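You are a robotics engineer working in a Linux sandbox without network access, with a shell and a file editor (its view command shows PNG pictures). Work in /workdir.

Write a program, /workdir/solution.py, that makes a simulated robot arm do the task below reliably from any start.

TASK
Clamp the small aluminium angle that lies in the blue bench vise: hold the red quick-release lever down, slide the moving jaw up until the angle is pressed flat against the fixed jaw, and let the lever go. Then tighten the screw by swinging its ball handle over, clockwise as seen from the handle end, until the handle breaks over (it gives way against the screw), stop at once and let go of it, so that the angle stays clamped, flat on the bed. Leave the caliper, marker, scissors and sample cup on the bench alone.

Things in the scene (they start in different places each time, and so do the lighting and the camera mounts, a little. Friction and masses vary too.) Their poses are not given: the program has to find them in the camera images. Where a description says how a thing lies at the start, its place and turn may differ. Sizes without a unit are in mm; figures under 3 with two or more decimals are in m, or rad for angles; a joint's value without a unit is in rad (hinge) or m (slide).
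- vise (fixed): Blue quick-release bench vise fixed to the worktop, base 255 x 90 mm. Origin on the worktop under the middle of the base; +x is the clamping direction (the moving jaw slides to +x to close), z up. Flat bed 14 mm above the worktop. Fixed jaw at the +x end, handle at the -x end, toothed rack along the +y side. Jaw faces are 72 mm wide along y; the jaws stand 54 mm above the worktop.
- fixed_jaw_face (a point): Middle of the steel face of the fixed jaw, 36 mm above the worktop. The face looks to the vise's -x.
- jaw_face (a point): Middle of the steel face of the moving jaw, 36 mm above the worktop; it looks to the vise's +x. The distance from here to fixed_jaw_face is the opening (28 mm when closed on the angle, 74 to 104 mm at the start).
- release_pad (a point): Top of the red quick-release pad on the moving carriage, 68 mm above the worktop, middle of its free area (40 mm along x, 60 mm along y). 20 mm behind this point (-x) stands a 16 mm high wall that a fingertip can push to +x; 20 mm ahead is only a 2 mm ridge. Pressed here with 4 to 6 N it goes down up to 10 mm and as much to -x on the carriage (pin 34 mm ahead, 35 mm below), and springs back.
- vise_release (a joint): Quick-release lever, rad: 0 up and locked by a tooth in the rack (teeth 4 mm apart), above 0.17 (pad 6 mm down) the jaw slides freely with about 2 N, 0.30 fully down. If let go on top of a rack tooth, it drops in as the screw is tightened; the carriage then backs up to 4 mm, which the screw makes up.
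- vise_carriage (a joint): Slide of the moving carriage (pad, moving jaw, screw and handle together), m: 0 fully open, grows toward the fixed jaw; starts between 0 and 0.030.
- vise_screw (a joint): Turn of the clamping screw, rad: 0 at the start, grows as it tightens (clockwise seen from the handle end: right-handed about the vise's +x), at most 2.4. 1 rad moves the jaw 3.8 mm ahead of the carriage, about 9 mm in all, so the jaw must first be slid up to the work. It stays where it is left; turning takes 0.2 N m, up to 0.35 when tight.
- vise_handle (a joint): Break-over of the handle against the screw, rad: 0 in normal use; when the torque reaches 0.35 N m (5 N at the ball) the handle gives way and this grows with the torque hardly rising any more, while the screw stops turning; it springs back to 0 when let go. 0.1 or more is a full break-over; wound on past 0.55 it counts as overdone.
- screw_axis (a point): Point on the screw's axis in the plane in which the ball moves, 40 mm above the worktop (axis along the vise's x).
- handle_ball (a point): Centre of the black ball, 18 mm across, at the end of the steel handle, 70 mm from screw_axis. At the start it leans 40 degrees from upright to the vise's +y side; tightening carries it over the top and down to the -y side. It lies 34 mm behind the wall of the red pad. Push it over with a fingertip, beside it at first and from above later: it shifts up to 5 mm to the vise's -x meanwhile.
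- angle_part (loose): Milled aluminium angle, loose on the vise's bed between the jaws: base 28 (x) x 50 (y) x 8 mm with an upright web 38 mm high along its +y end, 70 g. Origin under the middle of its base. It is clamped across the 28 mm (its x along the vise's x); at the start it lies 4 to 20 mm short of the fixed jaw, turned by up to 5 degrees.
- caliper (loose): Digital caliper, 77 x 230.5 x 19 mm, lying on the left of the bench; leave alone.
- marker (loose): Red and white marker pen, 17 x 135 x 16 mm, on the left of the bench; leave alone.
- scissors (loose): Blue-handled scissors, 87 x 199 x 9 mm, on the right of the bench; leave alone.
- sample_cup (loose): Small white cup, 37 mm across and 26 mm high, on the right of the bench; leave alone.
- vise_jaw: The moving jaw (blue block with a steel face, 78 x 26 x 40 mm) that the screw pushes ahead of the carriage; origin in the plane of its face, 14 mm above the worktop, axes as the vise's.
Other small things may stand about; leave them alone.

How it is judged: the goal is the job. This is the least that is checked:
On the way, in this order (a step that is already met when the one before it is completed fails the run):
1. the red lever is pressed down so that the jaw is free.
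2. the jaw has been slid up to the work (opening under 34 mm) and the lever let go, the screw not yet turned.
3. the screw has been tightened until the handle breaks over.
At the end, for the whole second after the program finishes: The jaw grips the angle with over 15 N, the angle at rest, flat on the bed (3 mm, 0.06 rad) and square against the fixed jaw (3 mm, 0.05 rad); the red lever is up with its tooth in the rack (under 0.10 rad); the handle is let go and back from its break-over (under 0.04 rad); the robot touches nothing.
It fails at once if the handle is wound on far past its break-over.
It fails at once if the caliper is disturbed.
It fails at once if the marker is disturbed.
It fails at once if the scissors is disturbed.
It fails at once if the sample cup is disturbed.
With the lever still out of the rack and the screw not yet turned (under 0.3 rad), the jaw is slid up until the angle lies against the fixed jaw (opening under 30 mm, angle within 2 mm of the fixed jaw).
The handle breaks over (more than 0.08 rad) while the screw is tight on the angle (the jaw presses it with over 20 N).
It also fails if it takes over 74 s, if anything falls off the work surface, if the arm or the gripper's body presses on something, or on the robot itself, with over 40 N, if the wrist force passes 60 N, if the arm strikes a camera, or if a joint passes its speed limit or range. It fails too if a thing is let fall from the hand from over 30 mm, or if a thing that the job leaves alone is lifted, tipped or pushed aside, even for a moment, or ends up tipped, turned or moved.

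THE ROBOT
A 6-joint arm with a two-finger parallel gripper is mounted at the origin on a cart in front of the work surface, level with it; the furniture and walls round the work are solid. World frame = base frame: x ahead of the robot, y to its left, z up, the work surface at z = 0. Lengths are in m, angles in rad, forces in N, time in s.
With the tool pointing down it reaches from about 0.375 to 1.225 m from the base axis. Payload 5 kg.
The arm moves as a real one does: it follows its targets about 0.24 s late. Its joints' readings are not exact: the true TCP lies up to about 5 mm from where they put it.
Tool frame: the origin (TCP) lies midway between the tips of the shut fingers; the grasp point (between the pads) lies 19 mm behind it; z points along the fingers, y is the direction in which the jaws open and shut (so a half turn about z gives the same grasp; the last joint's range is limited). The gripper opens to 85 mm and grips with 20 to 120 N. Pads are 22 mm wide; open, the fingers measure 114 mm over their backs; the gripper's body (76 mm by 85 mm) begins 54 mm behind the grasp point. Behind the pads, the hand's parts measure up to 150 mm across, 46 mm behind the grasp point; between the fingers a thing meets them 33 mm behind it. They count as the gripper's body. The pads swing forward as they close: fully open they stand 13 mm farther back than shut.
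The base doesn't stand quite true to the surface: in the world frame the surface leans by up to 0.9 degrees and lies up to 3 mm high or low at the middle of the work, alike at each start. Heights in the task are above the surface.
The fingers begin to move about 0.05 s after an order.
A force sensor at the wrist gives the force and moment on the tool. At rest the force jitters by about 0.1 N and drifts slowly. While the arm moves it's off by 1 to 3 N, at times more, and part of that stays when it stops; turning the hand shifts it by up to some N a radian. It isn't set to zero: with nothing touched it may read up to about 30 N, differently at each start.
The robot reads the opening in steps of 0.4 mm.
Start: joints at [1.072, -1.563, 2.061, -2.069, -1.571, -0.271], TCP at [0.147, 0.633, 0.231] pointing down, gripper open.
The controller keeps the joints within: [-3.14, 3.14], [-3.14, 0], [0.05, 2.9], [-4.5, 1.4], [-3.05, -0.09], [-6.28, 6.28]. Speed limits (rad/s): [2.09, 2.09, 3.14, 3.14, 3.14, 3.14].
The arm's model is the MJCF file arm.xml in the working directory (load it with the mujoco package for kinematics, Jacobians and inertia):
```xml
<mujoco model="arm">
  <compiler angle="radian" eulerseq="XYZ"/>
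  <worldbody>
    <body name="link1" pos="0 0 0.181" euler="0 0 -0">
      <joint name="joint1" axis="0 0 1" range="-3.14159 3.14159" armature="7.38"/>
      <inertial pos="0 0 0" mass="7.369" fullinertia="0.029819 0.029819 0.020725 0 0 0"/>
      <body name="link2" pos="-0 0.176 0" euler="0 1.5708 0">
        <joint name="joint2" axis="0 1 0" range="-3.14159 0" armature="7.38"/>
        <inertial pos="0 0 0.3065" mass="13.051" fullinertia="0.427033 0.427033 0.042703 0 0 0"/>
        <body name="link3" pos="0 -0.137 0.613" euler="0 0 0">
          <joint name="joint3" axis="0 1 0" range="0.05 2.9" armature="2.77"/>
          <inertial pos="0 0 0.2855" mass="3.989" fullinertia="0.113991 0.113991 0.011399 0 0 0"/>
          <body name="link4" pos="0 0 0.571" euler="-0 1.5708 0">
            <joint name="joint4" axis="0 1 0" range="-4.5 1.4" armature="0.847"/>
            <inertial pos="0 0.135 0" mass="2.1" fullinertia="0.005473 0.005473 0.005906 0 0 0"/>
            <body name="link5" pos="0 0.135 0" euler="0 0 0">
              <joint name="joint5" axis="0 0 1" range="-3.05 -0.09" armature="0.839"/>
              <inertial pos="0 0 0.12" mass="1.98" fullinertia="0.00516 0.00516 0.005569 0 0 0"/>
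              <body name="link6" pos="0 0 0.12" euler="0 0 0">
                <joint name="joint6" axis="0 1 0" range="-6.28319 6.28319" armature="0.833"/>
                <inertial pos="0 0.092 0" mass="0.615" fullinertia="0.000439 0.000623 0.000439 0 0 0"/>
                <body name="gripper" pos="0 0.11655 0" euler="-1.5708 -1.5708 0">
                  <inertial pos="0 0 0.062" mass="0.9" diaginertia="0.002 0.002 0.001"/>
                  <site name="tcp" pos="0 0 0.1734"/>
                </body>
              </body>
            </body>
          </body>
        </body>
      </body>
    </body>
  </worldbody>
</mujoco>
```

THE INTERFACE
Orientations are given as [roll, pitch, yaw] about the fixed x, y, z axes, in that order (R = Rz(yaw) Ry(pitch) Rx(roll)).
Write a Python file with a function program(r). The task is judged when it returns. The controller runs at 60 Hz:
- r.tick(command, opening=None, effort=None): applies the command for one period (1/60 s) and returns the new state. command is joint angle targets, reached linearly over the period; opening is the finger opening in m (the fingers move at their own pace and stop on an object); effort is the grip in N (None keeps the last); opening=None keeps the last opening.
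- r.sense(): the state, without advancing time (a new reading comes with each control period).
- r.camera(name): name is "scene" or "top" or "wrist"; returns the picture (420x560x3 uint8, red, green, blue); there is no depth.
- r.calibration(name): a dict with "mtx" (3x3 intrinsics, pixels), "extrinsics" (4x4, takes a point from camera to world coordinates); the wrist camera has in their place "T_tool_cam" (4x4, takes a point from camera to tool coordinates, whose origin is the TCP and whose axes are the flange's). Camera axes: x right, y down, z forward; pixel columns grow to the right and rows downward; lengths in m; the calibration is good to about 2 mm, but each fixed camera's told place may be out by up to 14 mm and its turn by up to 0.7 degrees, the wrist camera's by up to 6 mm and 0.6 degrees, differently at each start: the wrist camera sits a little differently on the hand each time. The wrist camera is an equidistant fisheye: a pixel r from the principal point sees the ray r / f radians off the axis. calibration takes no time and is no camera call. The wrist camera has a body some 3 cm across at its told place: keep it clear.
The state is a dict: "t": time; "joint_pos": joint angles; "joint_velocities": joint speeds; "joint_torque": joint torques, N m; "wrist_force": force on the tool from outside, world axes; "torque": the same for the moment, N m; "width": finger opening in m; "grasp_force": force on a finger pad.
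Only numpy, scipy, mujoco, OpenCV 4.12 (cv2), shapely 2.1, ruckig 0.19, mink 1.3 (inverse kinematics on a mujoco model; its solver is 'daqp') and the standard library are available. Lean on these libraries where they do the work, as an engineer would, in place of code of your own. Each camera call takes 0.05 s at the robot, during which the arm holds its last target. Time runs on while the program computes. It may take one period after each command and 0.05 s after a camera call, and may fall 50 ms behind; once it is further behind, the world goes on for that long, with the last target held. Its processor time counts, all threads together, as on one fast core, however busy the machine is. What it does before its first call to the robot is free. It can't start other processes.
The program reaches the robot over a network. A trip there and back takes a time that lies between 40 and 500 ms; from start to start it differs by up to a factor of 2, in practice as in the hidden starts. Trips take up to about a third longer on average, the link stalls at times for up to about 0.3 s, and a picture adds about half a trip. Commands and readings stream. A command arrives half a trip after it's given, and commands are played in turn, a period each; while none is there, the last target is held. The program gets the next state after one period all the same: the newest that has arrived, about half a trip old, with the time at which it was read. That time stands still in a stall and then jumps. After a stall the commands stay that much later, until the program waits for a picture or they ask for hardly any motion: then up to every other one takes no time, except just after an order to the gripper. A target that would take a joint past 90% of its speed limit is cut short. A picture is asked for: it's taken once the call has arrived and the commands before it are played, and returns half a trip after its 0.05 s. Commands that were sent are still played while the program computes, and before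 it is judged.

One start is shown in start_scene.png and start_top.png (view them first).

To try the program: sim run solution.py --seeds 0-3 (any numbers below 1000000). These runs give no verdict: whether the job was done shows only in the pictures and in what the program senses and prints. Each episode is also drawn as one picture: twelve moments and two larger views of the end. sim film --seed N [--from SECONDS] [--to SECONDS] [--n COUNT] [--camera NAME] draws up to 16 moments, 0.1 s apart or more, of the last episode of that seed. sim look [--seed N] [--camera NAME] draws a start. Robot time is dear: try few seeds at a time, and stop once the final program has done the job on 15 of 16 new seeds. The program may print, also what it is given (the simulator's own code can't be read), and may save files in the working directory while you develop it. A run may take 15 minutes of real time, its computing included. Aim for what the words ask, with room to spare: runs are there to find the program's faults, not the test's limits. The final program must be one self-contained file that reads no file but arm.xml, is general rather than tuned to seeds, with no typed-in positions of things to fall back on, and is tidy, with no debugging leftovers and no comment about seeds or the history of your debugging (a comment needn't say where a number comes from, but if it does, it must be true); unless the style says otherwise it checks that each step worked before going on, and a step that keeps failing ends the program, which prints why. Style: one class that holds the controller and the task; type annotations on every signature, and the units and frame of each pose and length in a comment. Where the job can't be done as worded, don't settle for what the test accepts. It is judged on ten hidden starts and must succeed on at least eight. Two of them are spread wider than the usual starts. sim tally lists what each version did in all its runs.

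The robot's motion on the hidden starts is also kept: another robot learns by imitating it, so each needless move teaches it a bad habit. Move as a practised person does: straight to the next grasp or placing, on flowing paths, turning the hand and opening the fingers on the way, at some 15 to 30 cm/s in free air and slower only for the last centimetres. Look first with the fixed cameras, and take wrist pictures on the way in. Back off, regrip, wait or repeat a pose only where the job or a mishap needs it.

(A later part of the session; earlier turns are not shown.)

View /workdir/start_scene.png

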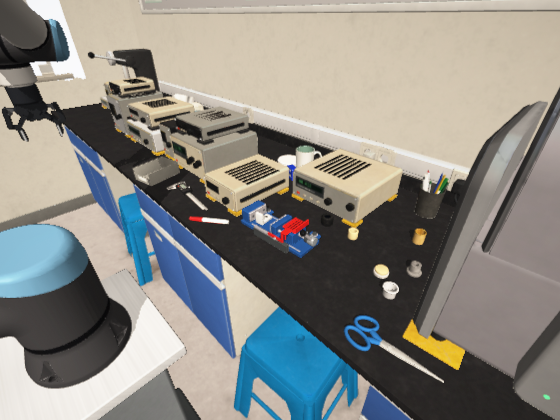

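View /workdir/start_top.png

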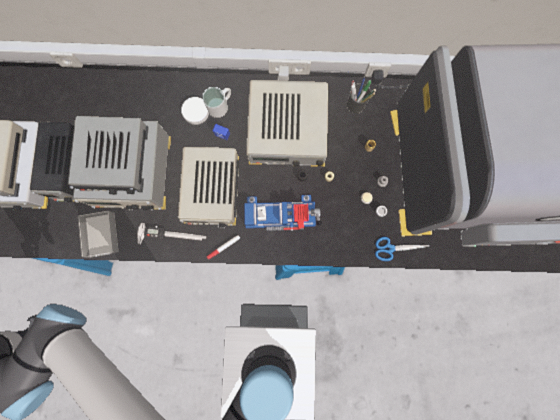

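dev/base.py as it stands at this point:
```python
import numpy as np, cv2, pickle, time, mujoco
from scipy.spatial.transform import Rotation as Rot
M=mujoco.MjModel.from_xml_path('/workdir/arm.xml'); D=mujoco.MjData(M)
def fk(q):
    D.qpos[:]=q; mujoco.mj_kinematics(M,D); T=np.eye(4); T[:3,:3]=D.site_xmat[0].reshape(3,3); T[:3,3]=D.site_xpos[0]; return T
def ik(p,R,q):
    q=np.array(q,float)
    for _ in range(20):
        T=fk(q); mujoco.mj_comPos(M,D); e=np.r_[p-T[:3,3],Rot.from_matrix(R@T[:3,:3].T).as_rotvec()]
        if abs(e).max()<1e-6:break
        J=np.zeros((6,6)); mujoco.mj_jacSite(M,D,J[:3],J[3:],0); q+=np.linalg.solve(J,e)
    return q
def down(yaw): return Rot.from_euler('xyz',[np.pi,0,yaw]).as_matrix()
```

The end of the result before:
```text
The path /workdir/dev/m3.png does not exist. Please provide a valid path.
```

```bash
cd /workdir/dev; cat > plot.py <<'E'
import numpy as np, cv2
COL=[(0,0,220),(0,150,0),(220,0,0),(0,150,220),(180,0,180),(100,100,100)]
def plot(fn,t,panels,W=1600,H=240,tl=None):
    out=[]; t=np.asarray(t); 
    m=np.ones(len(t),bool) if tl is None else (t>=tl[0])&(t<=tl[1])
    for name,y in panels:
        y=np.asarray(y,float).reshape(len(t),-1)[m]; tt=t[m]; im=np.full((H,W,3),255,'u1'); lo,hi=np.nanmin(y),np.nanmax(y); hi+=1e-9
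        X=lambda v:(60+(v-tt[0])/(tt[-1]-tt[0])*(W-70)); Y=lambda v:H-15-(v-lo)/(hi-lo)*(H-30)
        def ticks(a,b,n):
            s=10**np.floor(np.log10((b-a)/n)); s*=[k for k in (1,2,5,10) if (b-a)/(s*k)<=n][0]; return np.arange(np.ceil(a/s),np.floor(b/s)+1)*s
        for v in ticks(lo,hi,9): cv2.line(im,(60,int(Y(v))),(W,int(Y(v))),(220,)*3); cv2.putText(im,f'{v:.4g}',(2,int(Y(v))+4),0,.42,(0,0,0))
        for v in ticks(tt[0],tt[-1],32): cv2.line(im,(int(X(v)),0),(int(X(v)),H-12),(220,)*3); cv2.putText(im,f'{v:.4g}',(int(X(v))-8,H-2),0,.4,(0,0,0))
        for k in range(y.shape[1]):
            ok=np.isfinite(y[:,k]); cv2.polylines(im,[(np.c_[X(tt),Y(y[:,k])][ok]*16).astype('i4')],False,COL[k%6],1,cv2.LINE_AA,4)
        cv2.putText(im,name,(70,14),0,.5,(0,0,0)); out.append(im)
    cv2.imwrite(fn,np.vstack(out))
E
cat > a2.py <<'E'
from base import *
from plot import plot
d=pickle.load(open('p1.pkl','rb'))
L=d['log']; t=np.array([s['t'] for q,s in L])
plot('m3.png',t,[('F',[s['wrist_force']-L[0][1]['wrist_force'] for q,s in L]),('M',[s['torque']-L[0][1]['torque'] for q,s in L]),('p',[fk(s['joint_pos'])[:3,3] for q,s in L]),('w',[s['width'] for q,s in L]),('err',np.clip([fk(s['joint_pos'])[:3,3]-fk(q)[:3,3] for q,s in L],-.002,.002))])
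K=d['cal']['wrist']['mtx'];Tc=d['cal']['wrist']['T_tool_cam']
def proj(P,T):
    c=(P-T[:3,3])@T[:3,:3]; r=np.hypot(c[...,0],c[...,1]); return c[...,:2]*(np.arctan2(r,c[...,2])/r)[...,None]*K[0,0]+K[:2,2]
P=d['pics'][2:]
out=[]
yaw=np.radians(81.3);o=np.array([.5485,-.045,0]);R=Rot.from_euler('z',yaw).as_matrix()
for i,z in [(5,.014),(5,.054),(1,.054),(6,.068)]:
    xs,ys=np.meshgrid(np.arange(-170,150,.2),np.arange(70,-80,-.2))
    uv=proj(np.dstack([xs/1e3,ys/1e3,xs*0+z])@R.T+o,fk(P[i][2]['joint_pos'])@Tc).astype('f4')
    im=cv2.remap(P[i][1],uv,None,cv2.INTER_CUBIC)
    for x in range(-160,150,20): cv2.line(im,((x+170)*5,0),((x+170)*5,750),(0,255,0)); cv2.putText(im,str(x),((x+170)*5+2,14),0,.5,(255,255,0))
    for y in range(-60,70,20): cv2.line(im,(0,(70-y)*5),(1600,(70-y)*5),(0,255,0)); cv2.putText(im,str(y),(2,(70-y)*5-2),0,.5,(255,255,0))
    out.append(im[...,::-1])
cv2.imwrite('m.png',np.vstack(out[:2]));cv2.imwrite('m2.png',np.vstack(out[2:]))
E
python a2.py
```

View /workdir/dev/m.png

View /workdir/dev/m2.png

View /workdir/dev/m3.png

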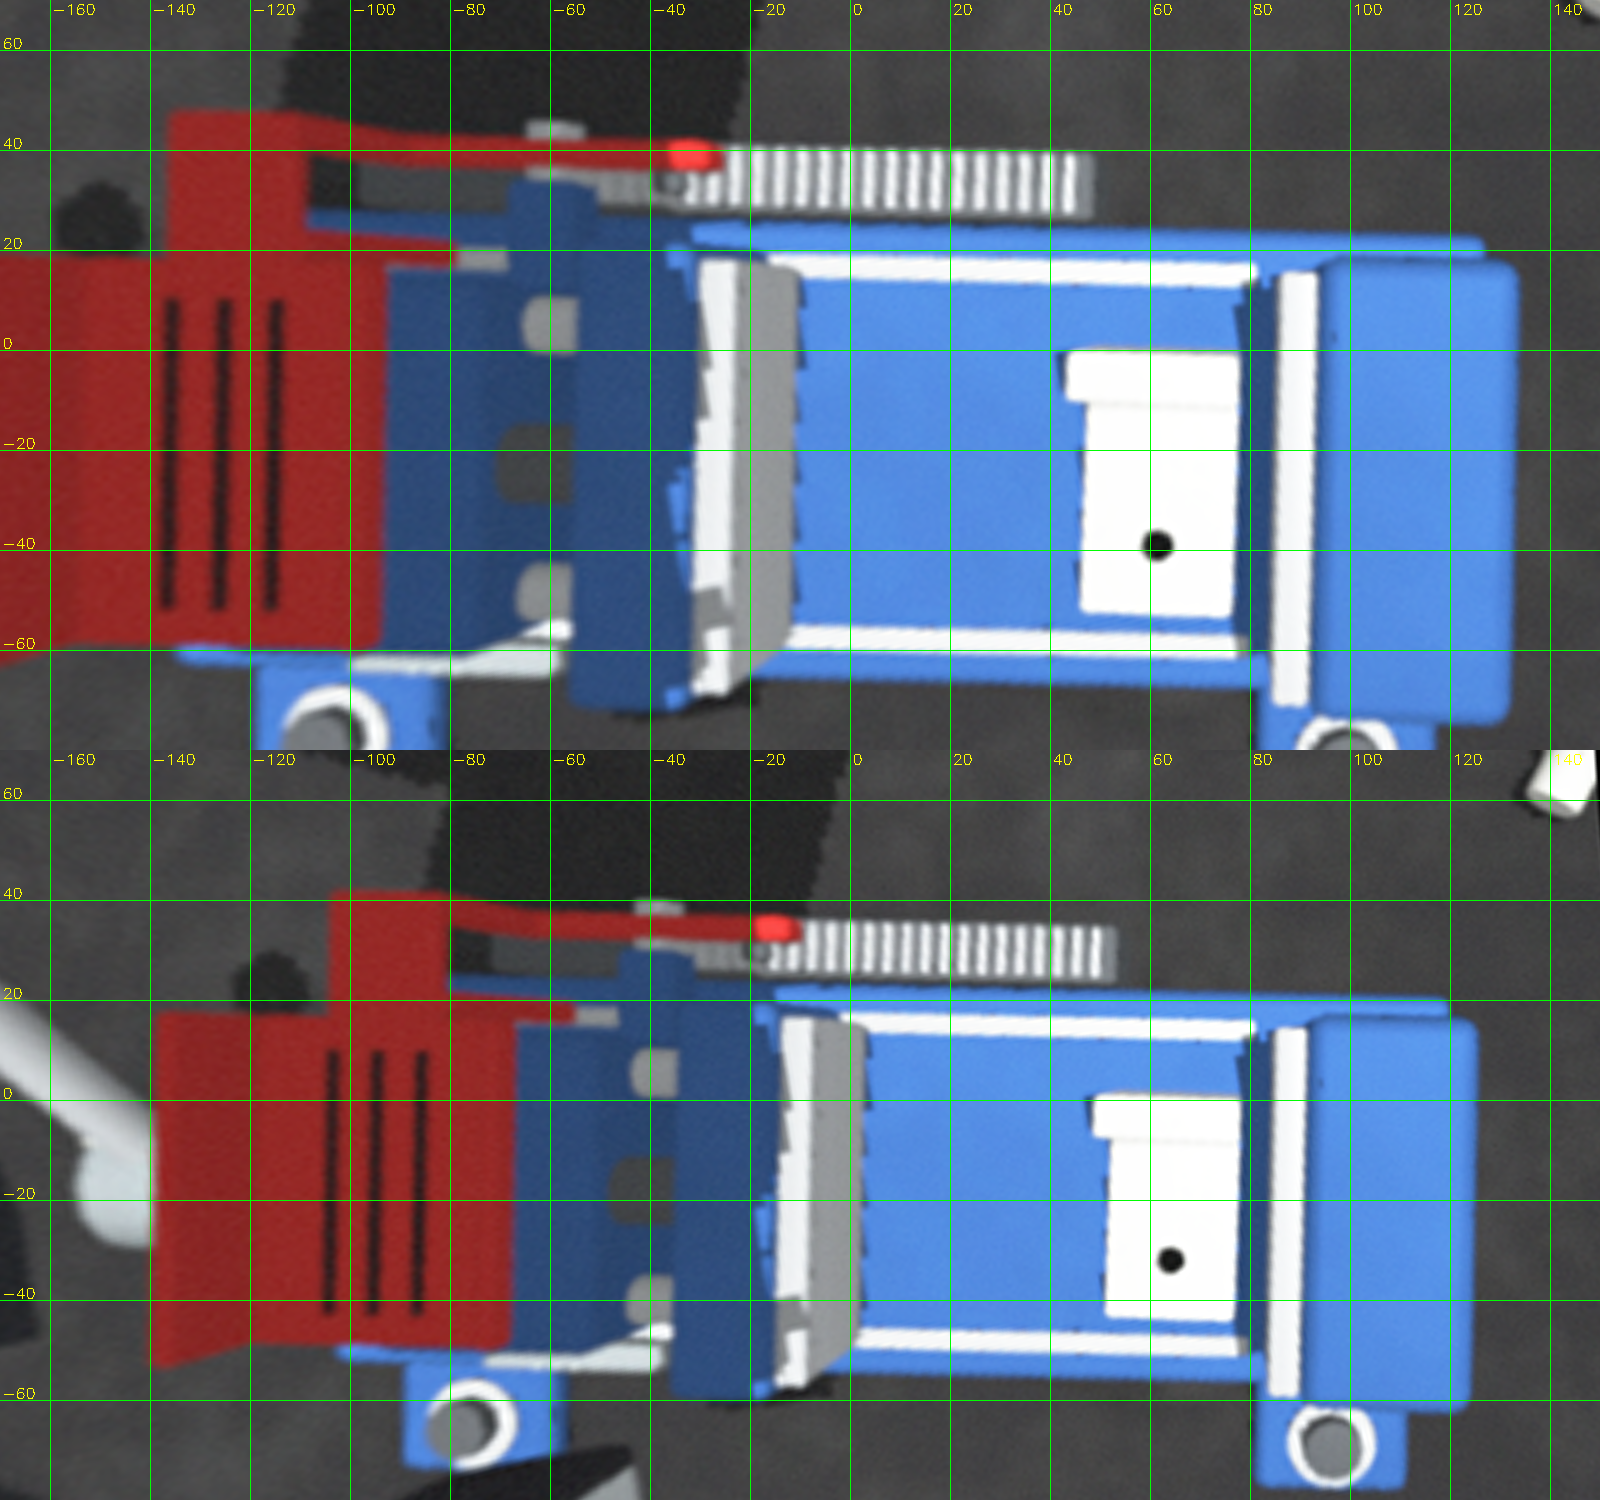

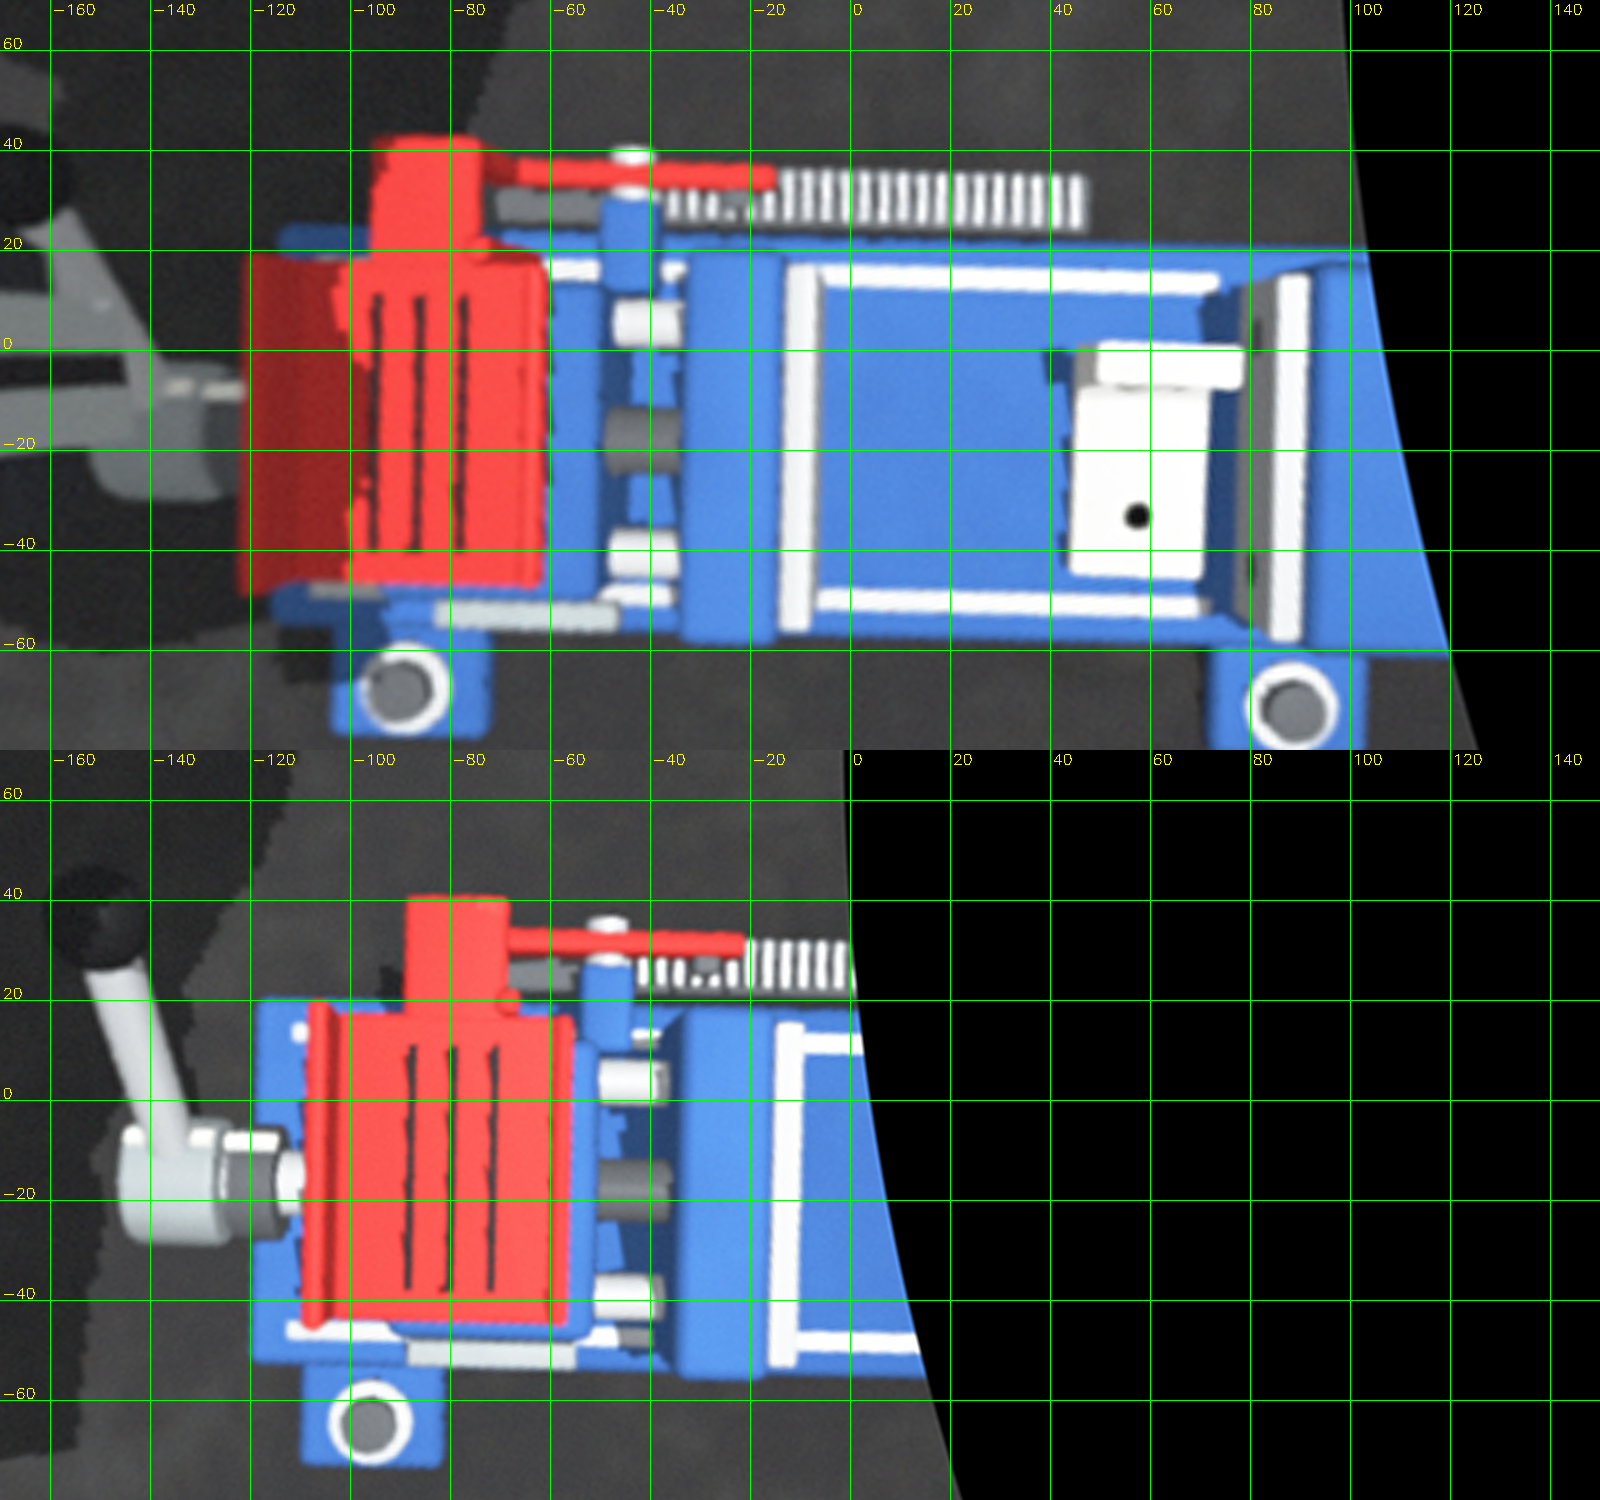

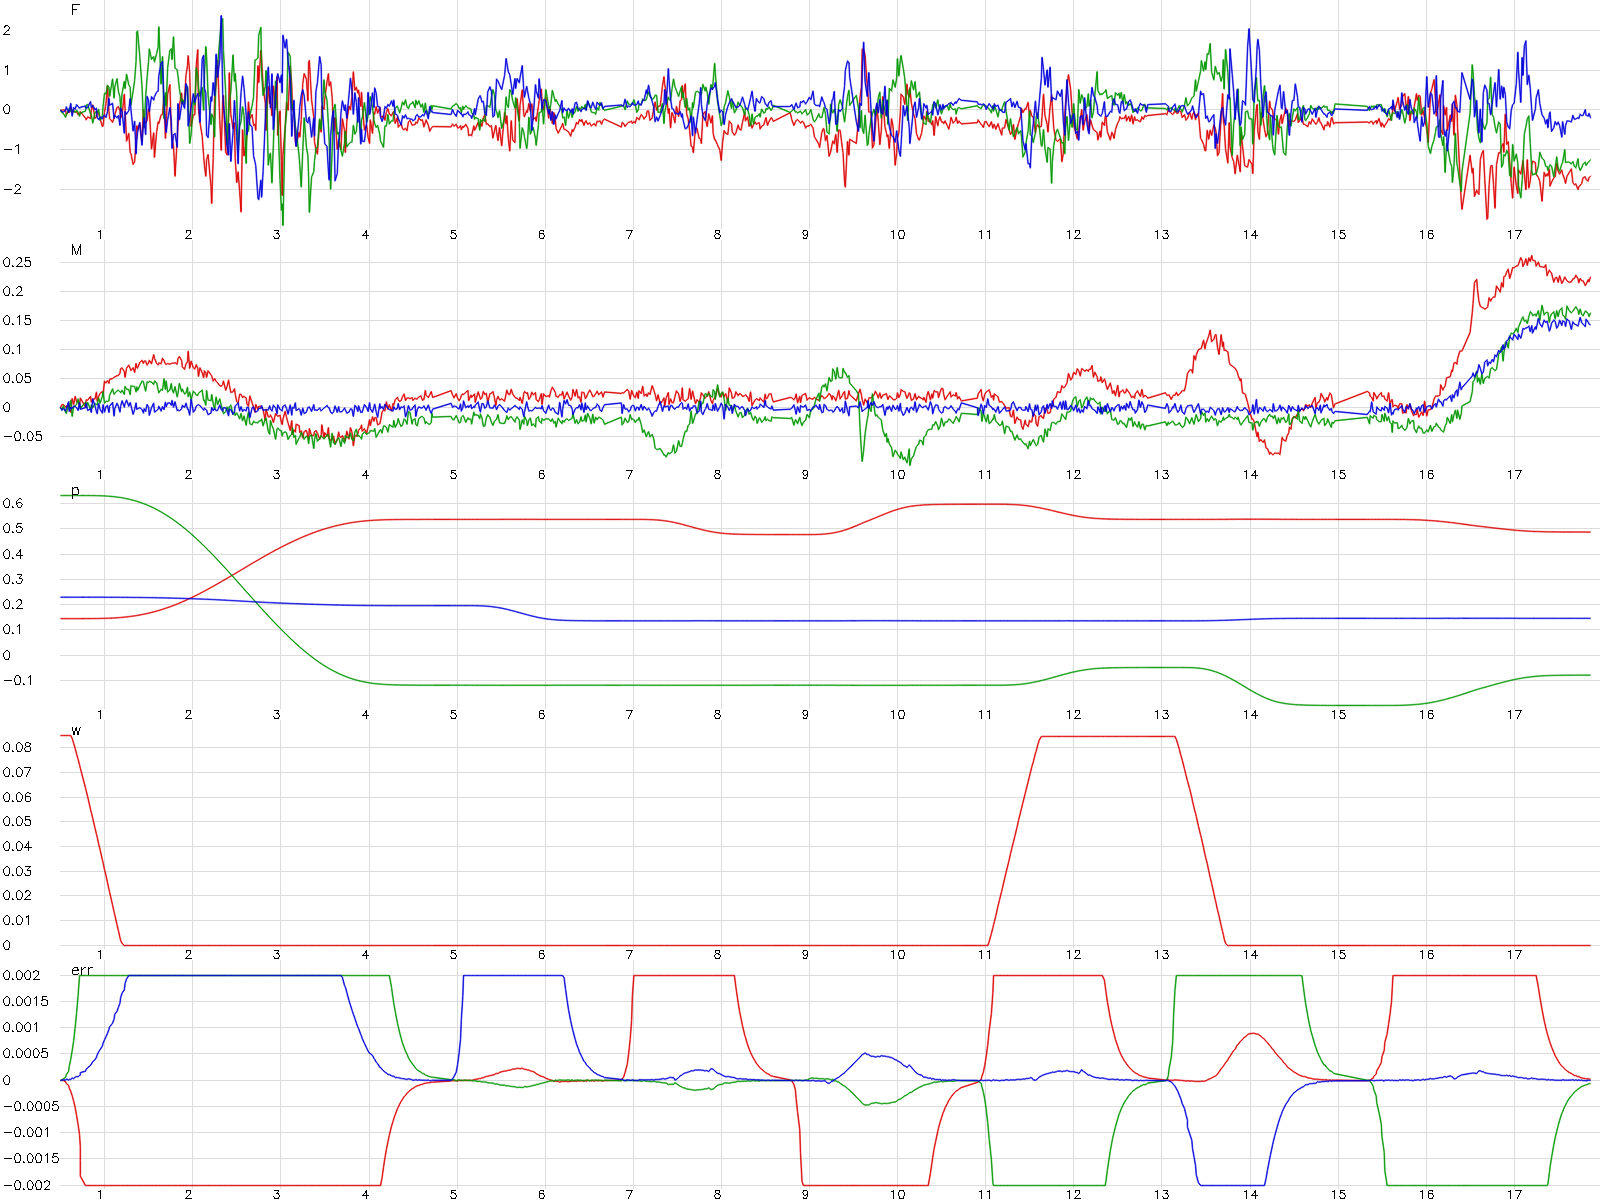

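```bash
cd /workdir/dev; cat > bundle.py <<'E'
from base import *
from scipy.optimize import least_squares
from scipy.ndimage import map_coordinates
d=pickle.load(open('p1.pkl','rb'))
K=d['cal']['wrist']['mtx'];Tc=d['cal']['wrist']['T_tool_cam']
def proj(P,T):
    c=(P-T[:3,3])@T[:3,:3]; r=np.hypot(c[...,0],c[...,1]); return c[...,:2]*(np.arctan2(r,c[...,2])/r)[...,None]*K[0,0]+K[:2,2]
def se3(v):
    T=np.eye(4);T[:3,:3]=Rot.from_rotvec(v[3:]).as_matrix();T[:3,3]=v[:3];return T
def chans(im):
    f=cv2.GaussianBlur(im.astype('f4'),(0,0),.6);R,G,B=f.transpose(2,0,1)
    return {'b':np.clip((B-R)/(B+R+20),0,1),'r':np.clip((R-B)/(B+R+20),0,1),'g':np.sqrt(G/255)}
P=[p for p in d['pics'][2:] if p[0]=='wrist']
dims=dict(w=92.5,ri=35,ro=39,rz=14.2,pb=6,jz=54,by=45,bz=11,fx=39,fz=52,wa=14,wb=-189,wy=-58,wz=12,wr=10,pad=72,py=30,pyz=67,pf=23,pfz=69,wall=25,wallz=83,gz=68,gh=.8,gs=8,mb=26,mbz=52,
  si=1.2,so=7.3,tz=0,oi=43.6,oo=49.6,oz=-13,ballx=57)
names=list(dims)
def edges(D,opened):
    g=type('o',(),D); E=[]
    def line(fr,a,b,n,ch,k): E.append((fr,np.linspace(a,b,k),np.tile(n,(k,1)),ch))   # channel rises along n
    for s in (1,-1):
        line('v',(-18,s*g.ri,g.rz),(-g.w+22,s*g.ri,g.rz),(0,-s,0),'b',10)
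        line('v',(-18,s*g.ro,g.rz),(-g.w+22,s*g.ro,g.rz),(0,s,0),'b',10)
        line('v',(-18,s*g.by,g.bz),(-g.w+22,s*g.by,g.bz),(0,-s,0),'b',6)
    line('v',(g.pb,-30,g.jz),(g.pb,30,g.jz),(1,0,0),'b',12)
    line('v',(g.fx,-30,g.fz),(g.fx,30,g.fz),(-1,0,0),'b',8)
    line('v',(-g.w-g.pb,-30,g.jz),(-g.w-g.pb,30,g.jz),(-1,0,0),'b',12)
    a=np.linspace(0,2*np.pi,12,endpoint=False);n=np.c_[np.cos(a),np.sin(a),0*a]
    for x in (g.wa,g.wb): E.append(('v',n*g.wr+(x,g.wy,g.wz),n,'b'))
    c=-g.w-g.pad
    line('v',(c-16,-g.py,g.pyz),(c+16,-g.py,g.pyz),(0,1,0),'r',8)
    line('v',(c+g.pf,-24,g.pfz),(c+g.pf,24,g.pfz),(-1,0,0),'r',10)
    line('v',(c-g.wall,-24,g.wallz),(c-g.wall,24,g.wallz),(1,0,0),'r',10)
    for k in (-1,0,1):
        for s in (1,-1): line('v',(c+k*g.gs+s*g.gh,-20,g.gz),(c+k*g.gs+s*g.gh,20,g.gz),(s,0,0),'r',6)
    i,o,z=(g.oi,g.oo,g.oz) if opened else (g.si,g.so,g.tz)
    for s in (1,-1):
        line('t',(11,s*i,z-6),(11,s*i,z-28),(0,s,0),'g',8)
        line('t',(11,s*o,z-12),(11,s*o,z-28),(0,-s,0),'g',8)
        line('t',(11,s*(i+2),z),(11,s*(o-2),z),(0,0,-1),'g',3)
    return E
yaw=np.radians(80);x0=np.r_[.5795,.0355,0,0,0,yaw, np.zeros(6), [dims[k] for k in names]]
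FK=[fk(p[2]['joint_pos']) for p in P];CH=[chans(p[1]) for p in P]
def model(x,i):
    E=edges(dict(zip(names,x[12:])),P[i][2]['width']>.04);V=se3(x[:6]);C=FK[i]@Tc@se3(x[6:12]);uv=[];nn=[];ch=[]
    for fr,p,n,c in E:
        T=V if fr=='v' else FK[i]
        uv.append(proj(p/1e3@T[:3,:3].T+T[:3,3],C))
        # image normal: perpendicular to the projected tangent
        t=np.gradient(uv[-1],axis=0); m=np.c_[-t[:,1],t[:,0]]; m/=np.linalg.norm(m,axis=1)[:,None]
        dn=proj((p+n)/1e3@T[:3,:3].T+T[:3,3],C)-uv[-1]; nn.append(m*np.sign((m*dn).sum(1))[:,None]); ch+=[c]*len(p)
    return np.vstack(uv),np.vstack(nn),np.array(ch)
def search(i,uv,n,ch,R):
    s=np.arange(-R,R+.01,.25);pts=uv[:,None]+s[None,:,None]*n[:,None];g=np.zeros(pts.shape[:2])
    for c in 'brg':
        m=ch==c;f=lambda q:map_coordinates(CH[i][c],[q[...,1],q[...,0]],order=1,cval=np.nan)
        g[m]=f(pts[m]+.75*n[m][:,None])-f(pts[m]-.75*n[m][:,None])
    g=np.nan_to_num(g);k=g.argmax(1);pk=g.max(1)
    wgt=np.clip(g-.7*pk[:,None],0,None)*(abs(s[None]-s[k][:,None])<1.6);off=(wgt*s).sum(1)/(wgt.sum(1)+1e-9)
    return uv+off[:,None]*n,(pk>.07)&(k>0)&(k<len(s)-1)
x=x0.copy()
fixed=dict(rz=.2,jz=.5,gz=.1,tz=.01,ballx=1,pyz=2,mb=1,mbz=1)
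for it,R in enumerate([9,9,6,4,3,2.5,2.5]):
    obs=[]
    for i in range(len(P)):
        uv,n,ch=model(x,i);t,ok=search(i,uv,n,ch,R)
        if i==0: ok&=ch=='g'
        obs.append((t,n,ok))
    sig=np.r_[.03,.03,.005,.015,.015,.1,[.004]*3,[.008]*3,[fixed.get(k,3 if it>2 else .05) for k in names]]
    def res(x): return np.concatenate([((model(x,i)[0]-t)*n).sum(1)[ok]/.3 for i,(t,n,ok) in enumerate(obs)]+[(x-x0)/sig])
    s=least_squares(res,x,loss='cauchy',f_scale=max(1,R-2),x_scale=sig,max_nfev=8);x=s.x;print(R,np.median(abs(s.fun))*.3,len(s.fun))
print(x[:12].round(4));print({k:round(float(v),2) for k,v in zip(names,x[12:])})
out=[]
for i in range(len(P)):
    im=cv2.resize(P[i][1],None,fx=3,fy=3,interpolation=cv2.INTER_CUBIC);uv,n,ch=model(x,i);t,n,ok=obs[i]
    for u,tt,o in zip(uv,t,ok): cv2.circle(im,tuple(((u+.5)*3-.5).round().astype(int)),2,(0,255,0) if o and np.linalg.norm(u-tt)<.7 else (255,255,0),-1)
    out.append(im[:1050,300:1300,::-1])
cv2.imwrite('m.png',np.vstack([np.hstack([out[1],out[5]]),np.hstack([out[0],out[7]])]))
pickle.dump(x,open('x.pkl','wb'))
# ball
V=se3(x[:6])
for i,uv in [(6,(191.5,205.5)),(4,(124.5,313)),(7,(121.5,248.5)),(1,(214,277))]:
    C=np.linalg.inv(V)@FK[i]@Tc@se3(x[6:12]);v=(np.array(uv)-K[:2,2])/K[0,0];a=np.linalg.norm(v);ray=C[:3,:3]@np.r_[v/a*np.sin(a),np.cos(a)]
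    b=(C[:3,3]+ray*(.0936-C[2,3])/ray[2])*1e3;print('ball',b[0]+x[12]+x[12+names.index('pad')],b[1])
E
python bundle.py
```

View /workdir/dev/m.png

```text
9 1.6360441997449144 1189
9 0.9235667662505125 1297
6 0.1986795998099024 1337
4 0.14092829903518506 1341
3 0.1259948339465931 1305
2.5 0.1259963309620618 1304
2.5 0.12592341686078143 1304
[ 0.5801  0.0403  0.0021  0.0028 -0.008   1.3971 -0.0041 -0.0043  0.0035
  0.0039  0.0062  0.0017]
{'w': 93.34, 'ri': 33.37, 'ro': 38.73, 'rz': 15.43, 'pb': 5.48, 'jz': 51.2, 'by': 45.34, 'bz': 12.88, 'fx': 39.07, 'fz': 51.63, 'wa': 14.91, 'wb': -186.46, 'wy': -59.32, 'wz': 8.94, 'wr': 10.68, 'pad': 71.65, 'py': 25.83, 'pyz': 67.68, 'pf': 22.99, 'pfz': 65.17, 'wall': 25.7, 'wallz': 83.78, 'gz': 68.0, 'gh': 0.85, 'gs': 8.07, 'mb': 26.0, 'mbz': 52.0, 'si': 1.39, 'so': 6.88, 'tz': -0.0, 'oi': 44.11, 'oo': 49.63, 'oz': -13.17, 'ballx': 57.0}
ball -59.3701993628879 45.692081243166534
ball -60.25830142689715 45.42236839866991
ball -60.46285294163171 44.05730725644667
ball -60.17528876134132 45.430595317565306
```

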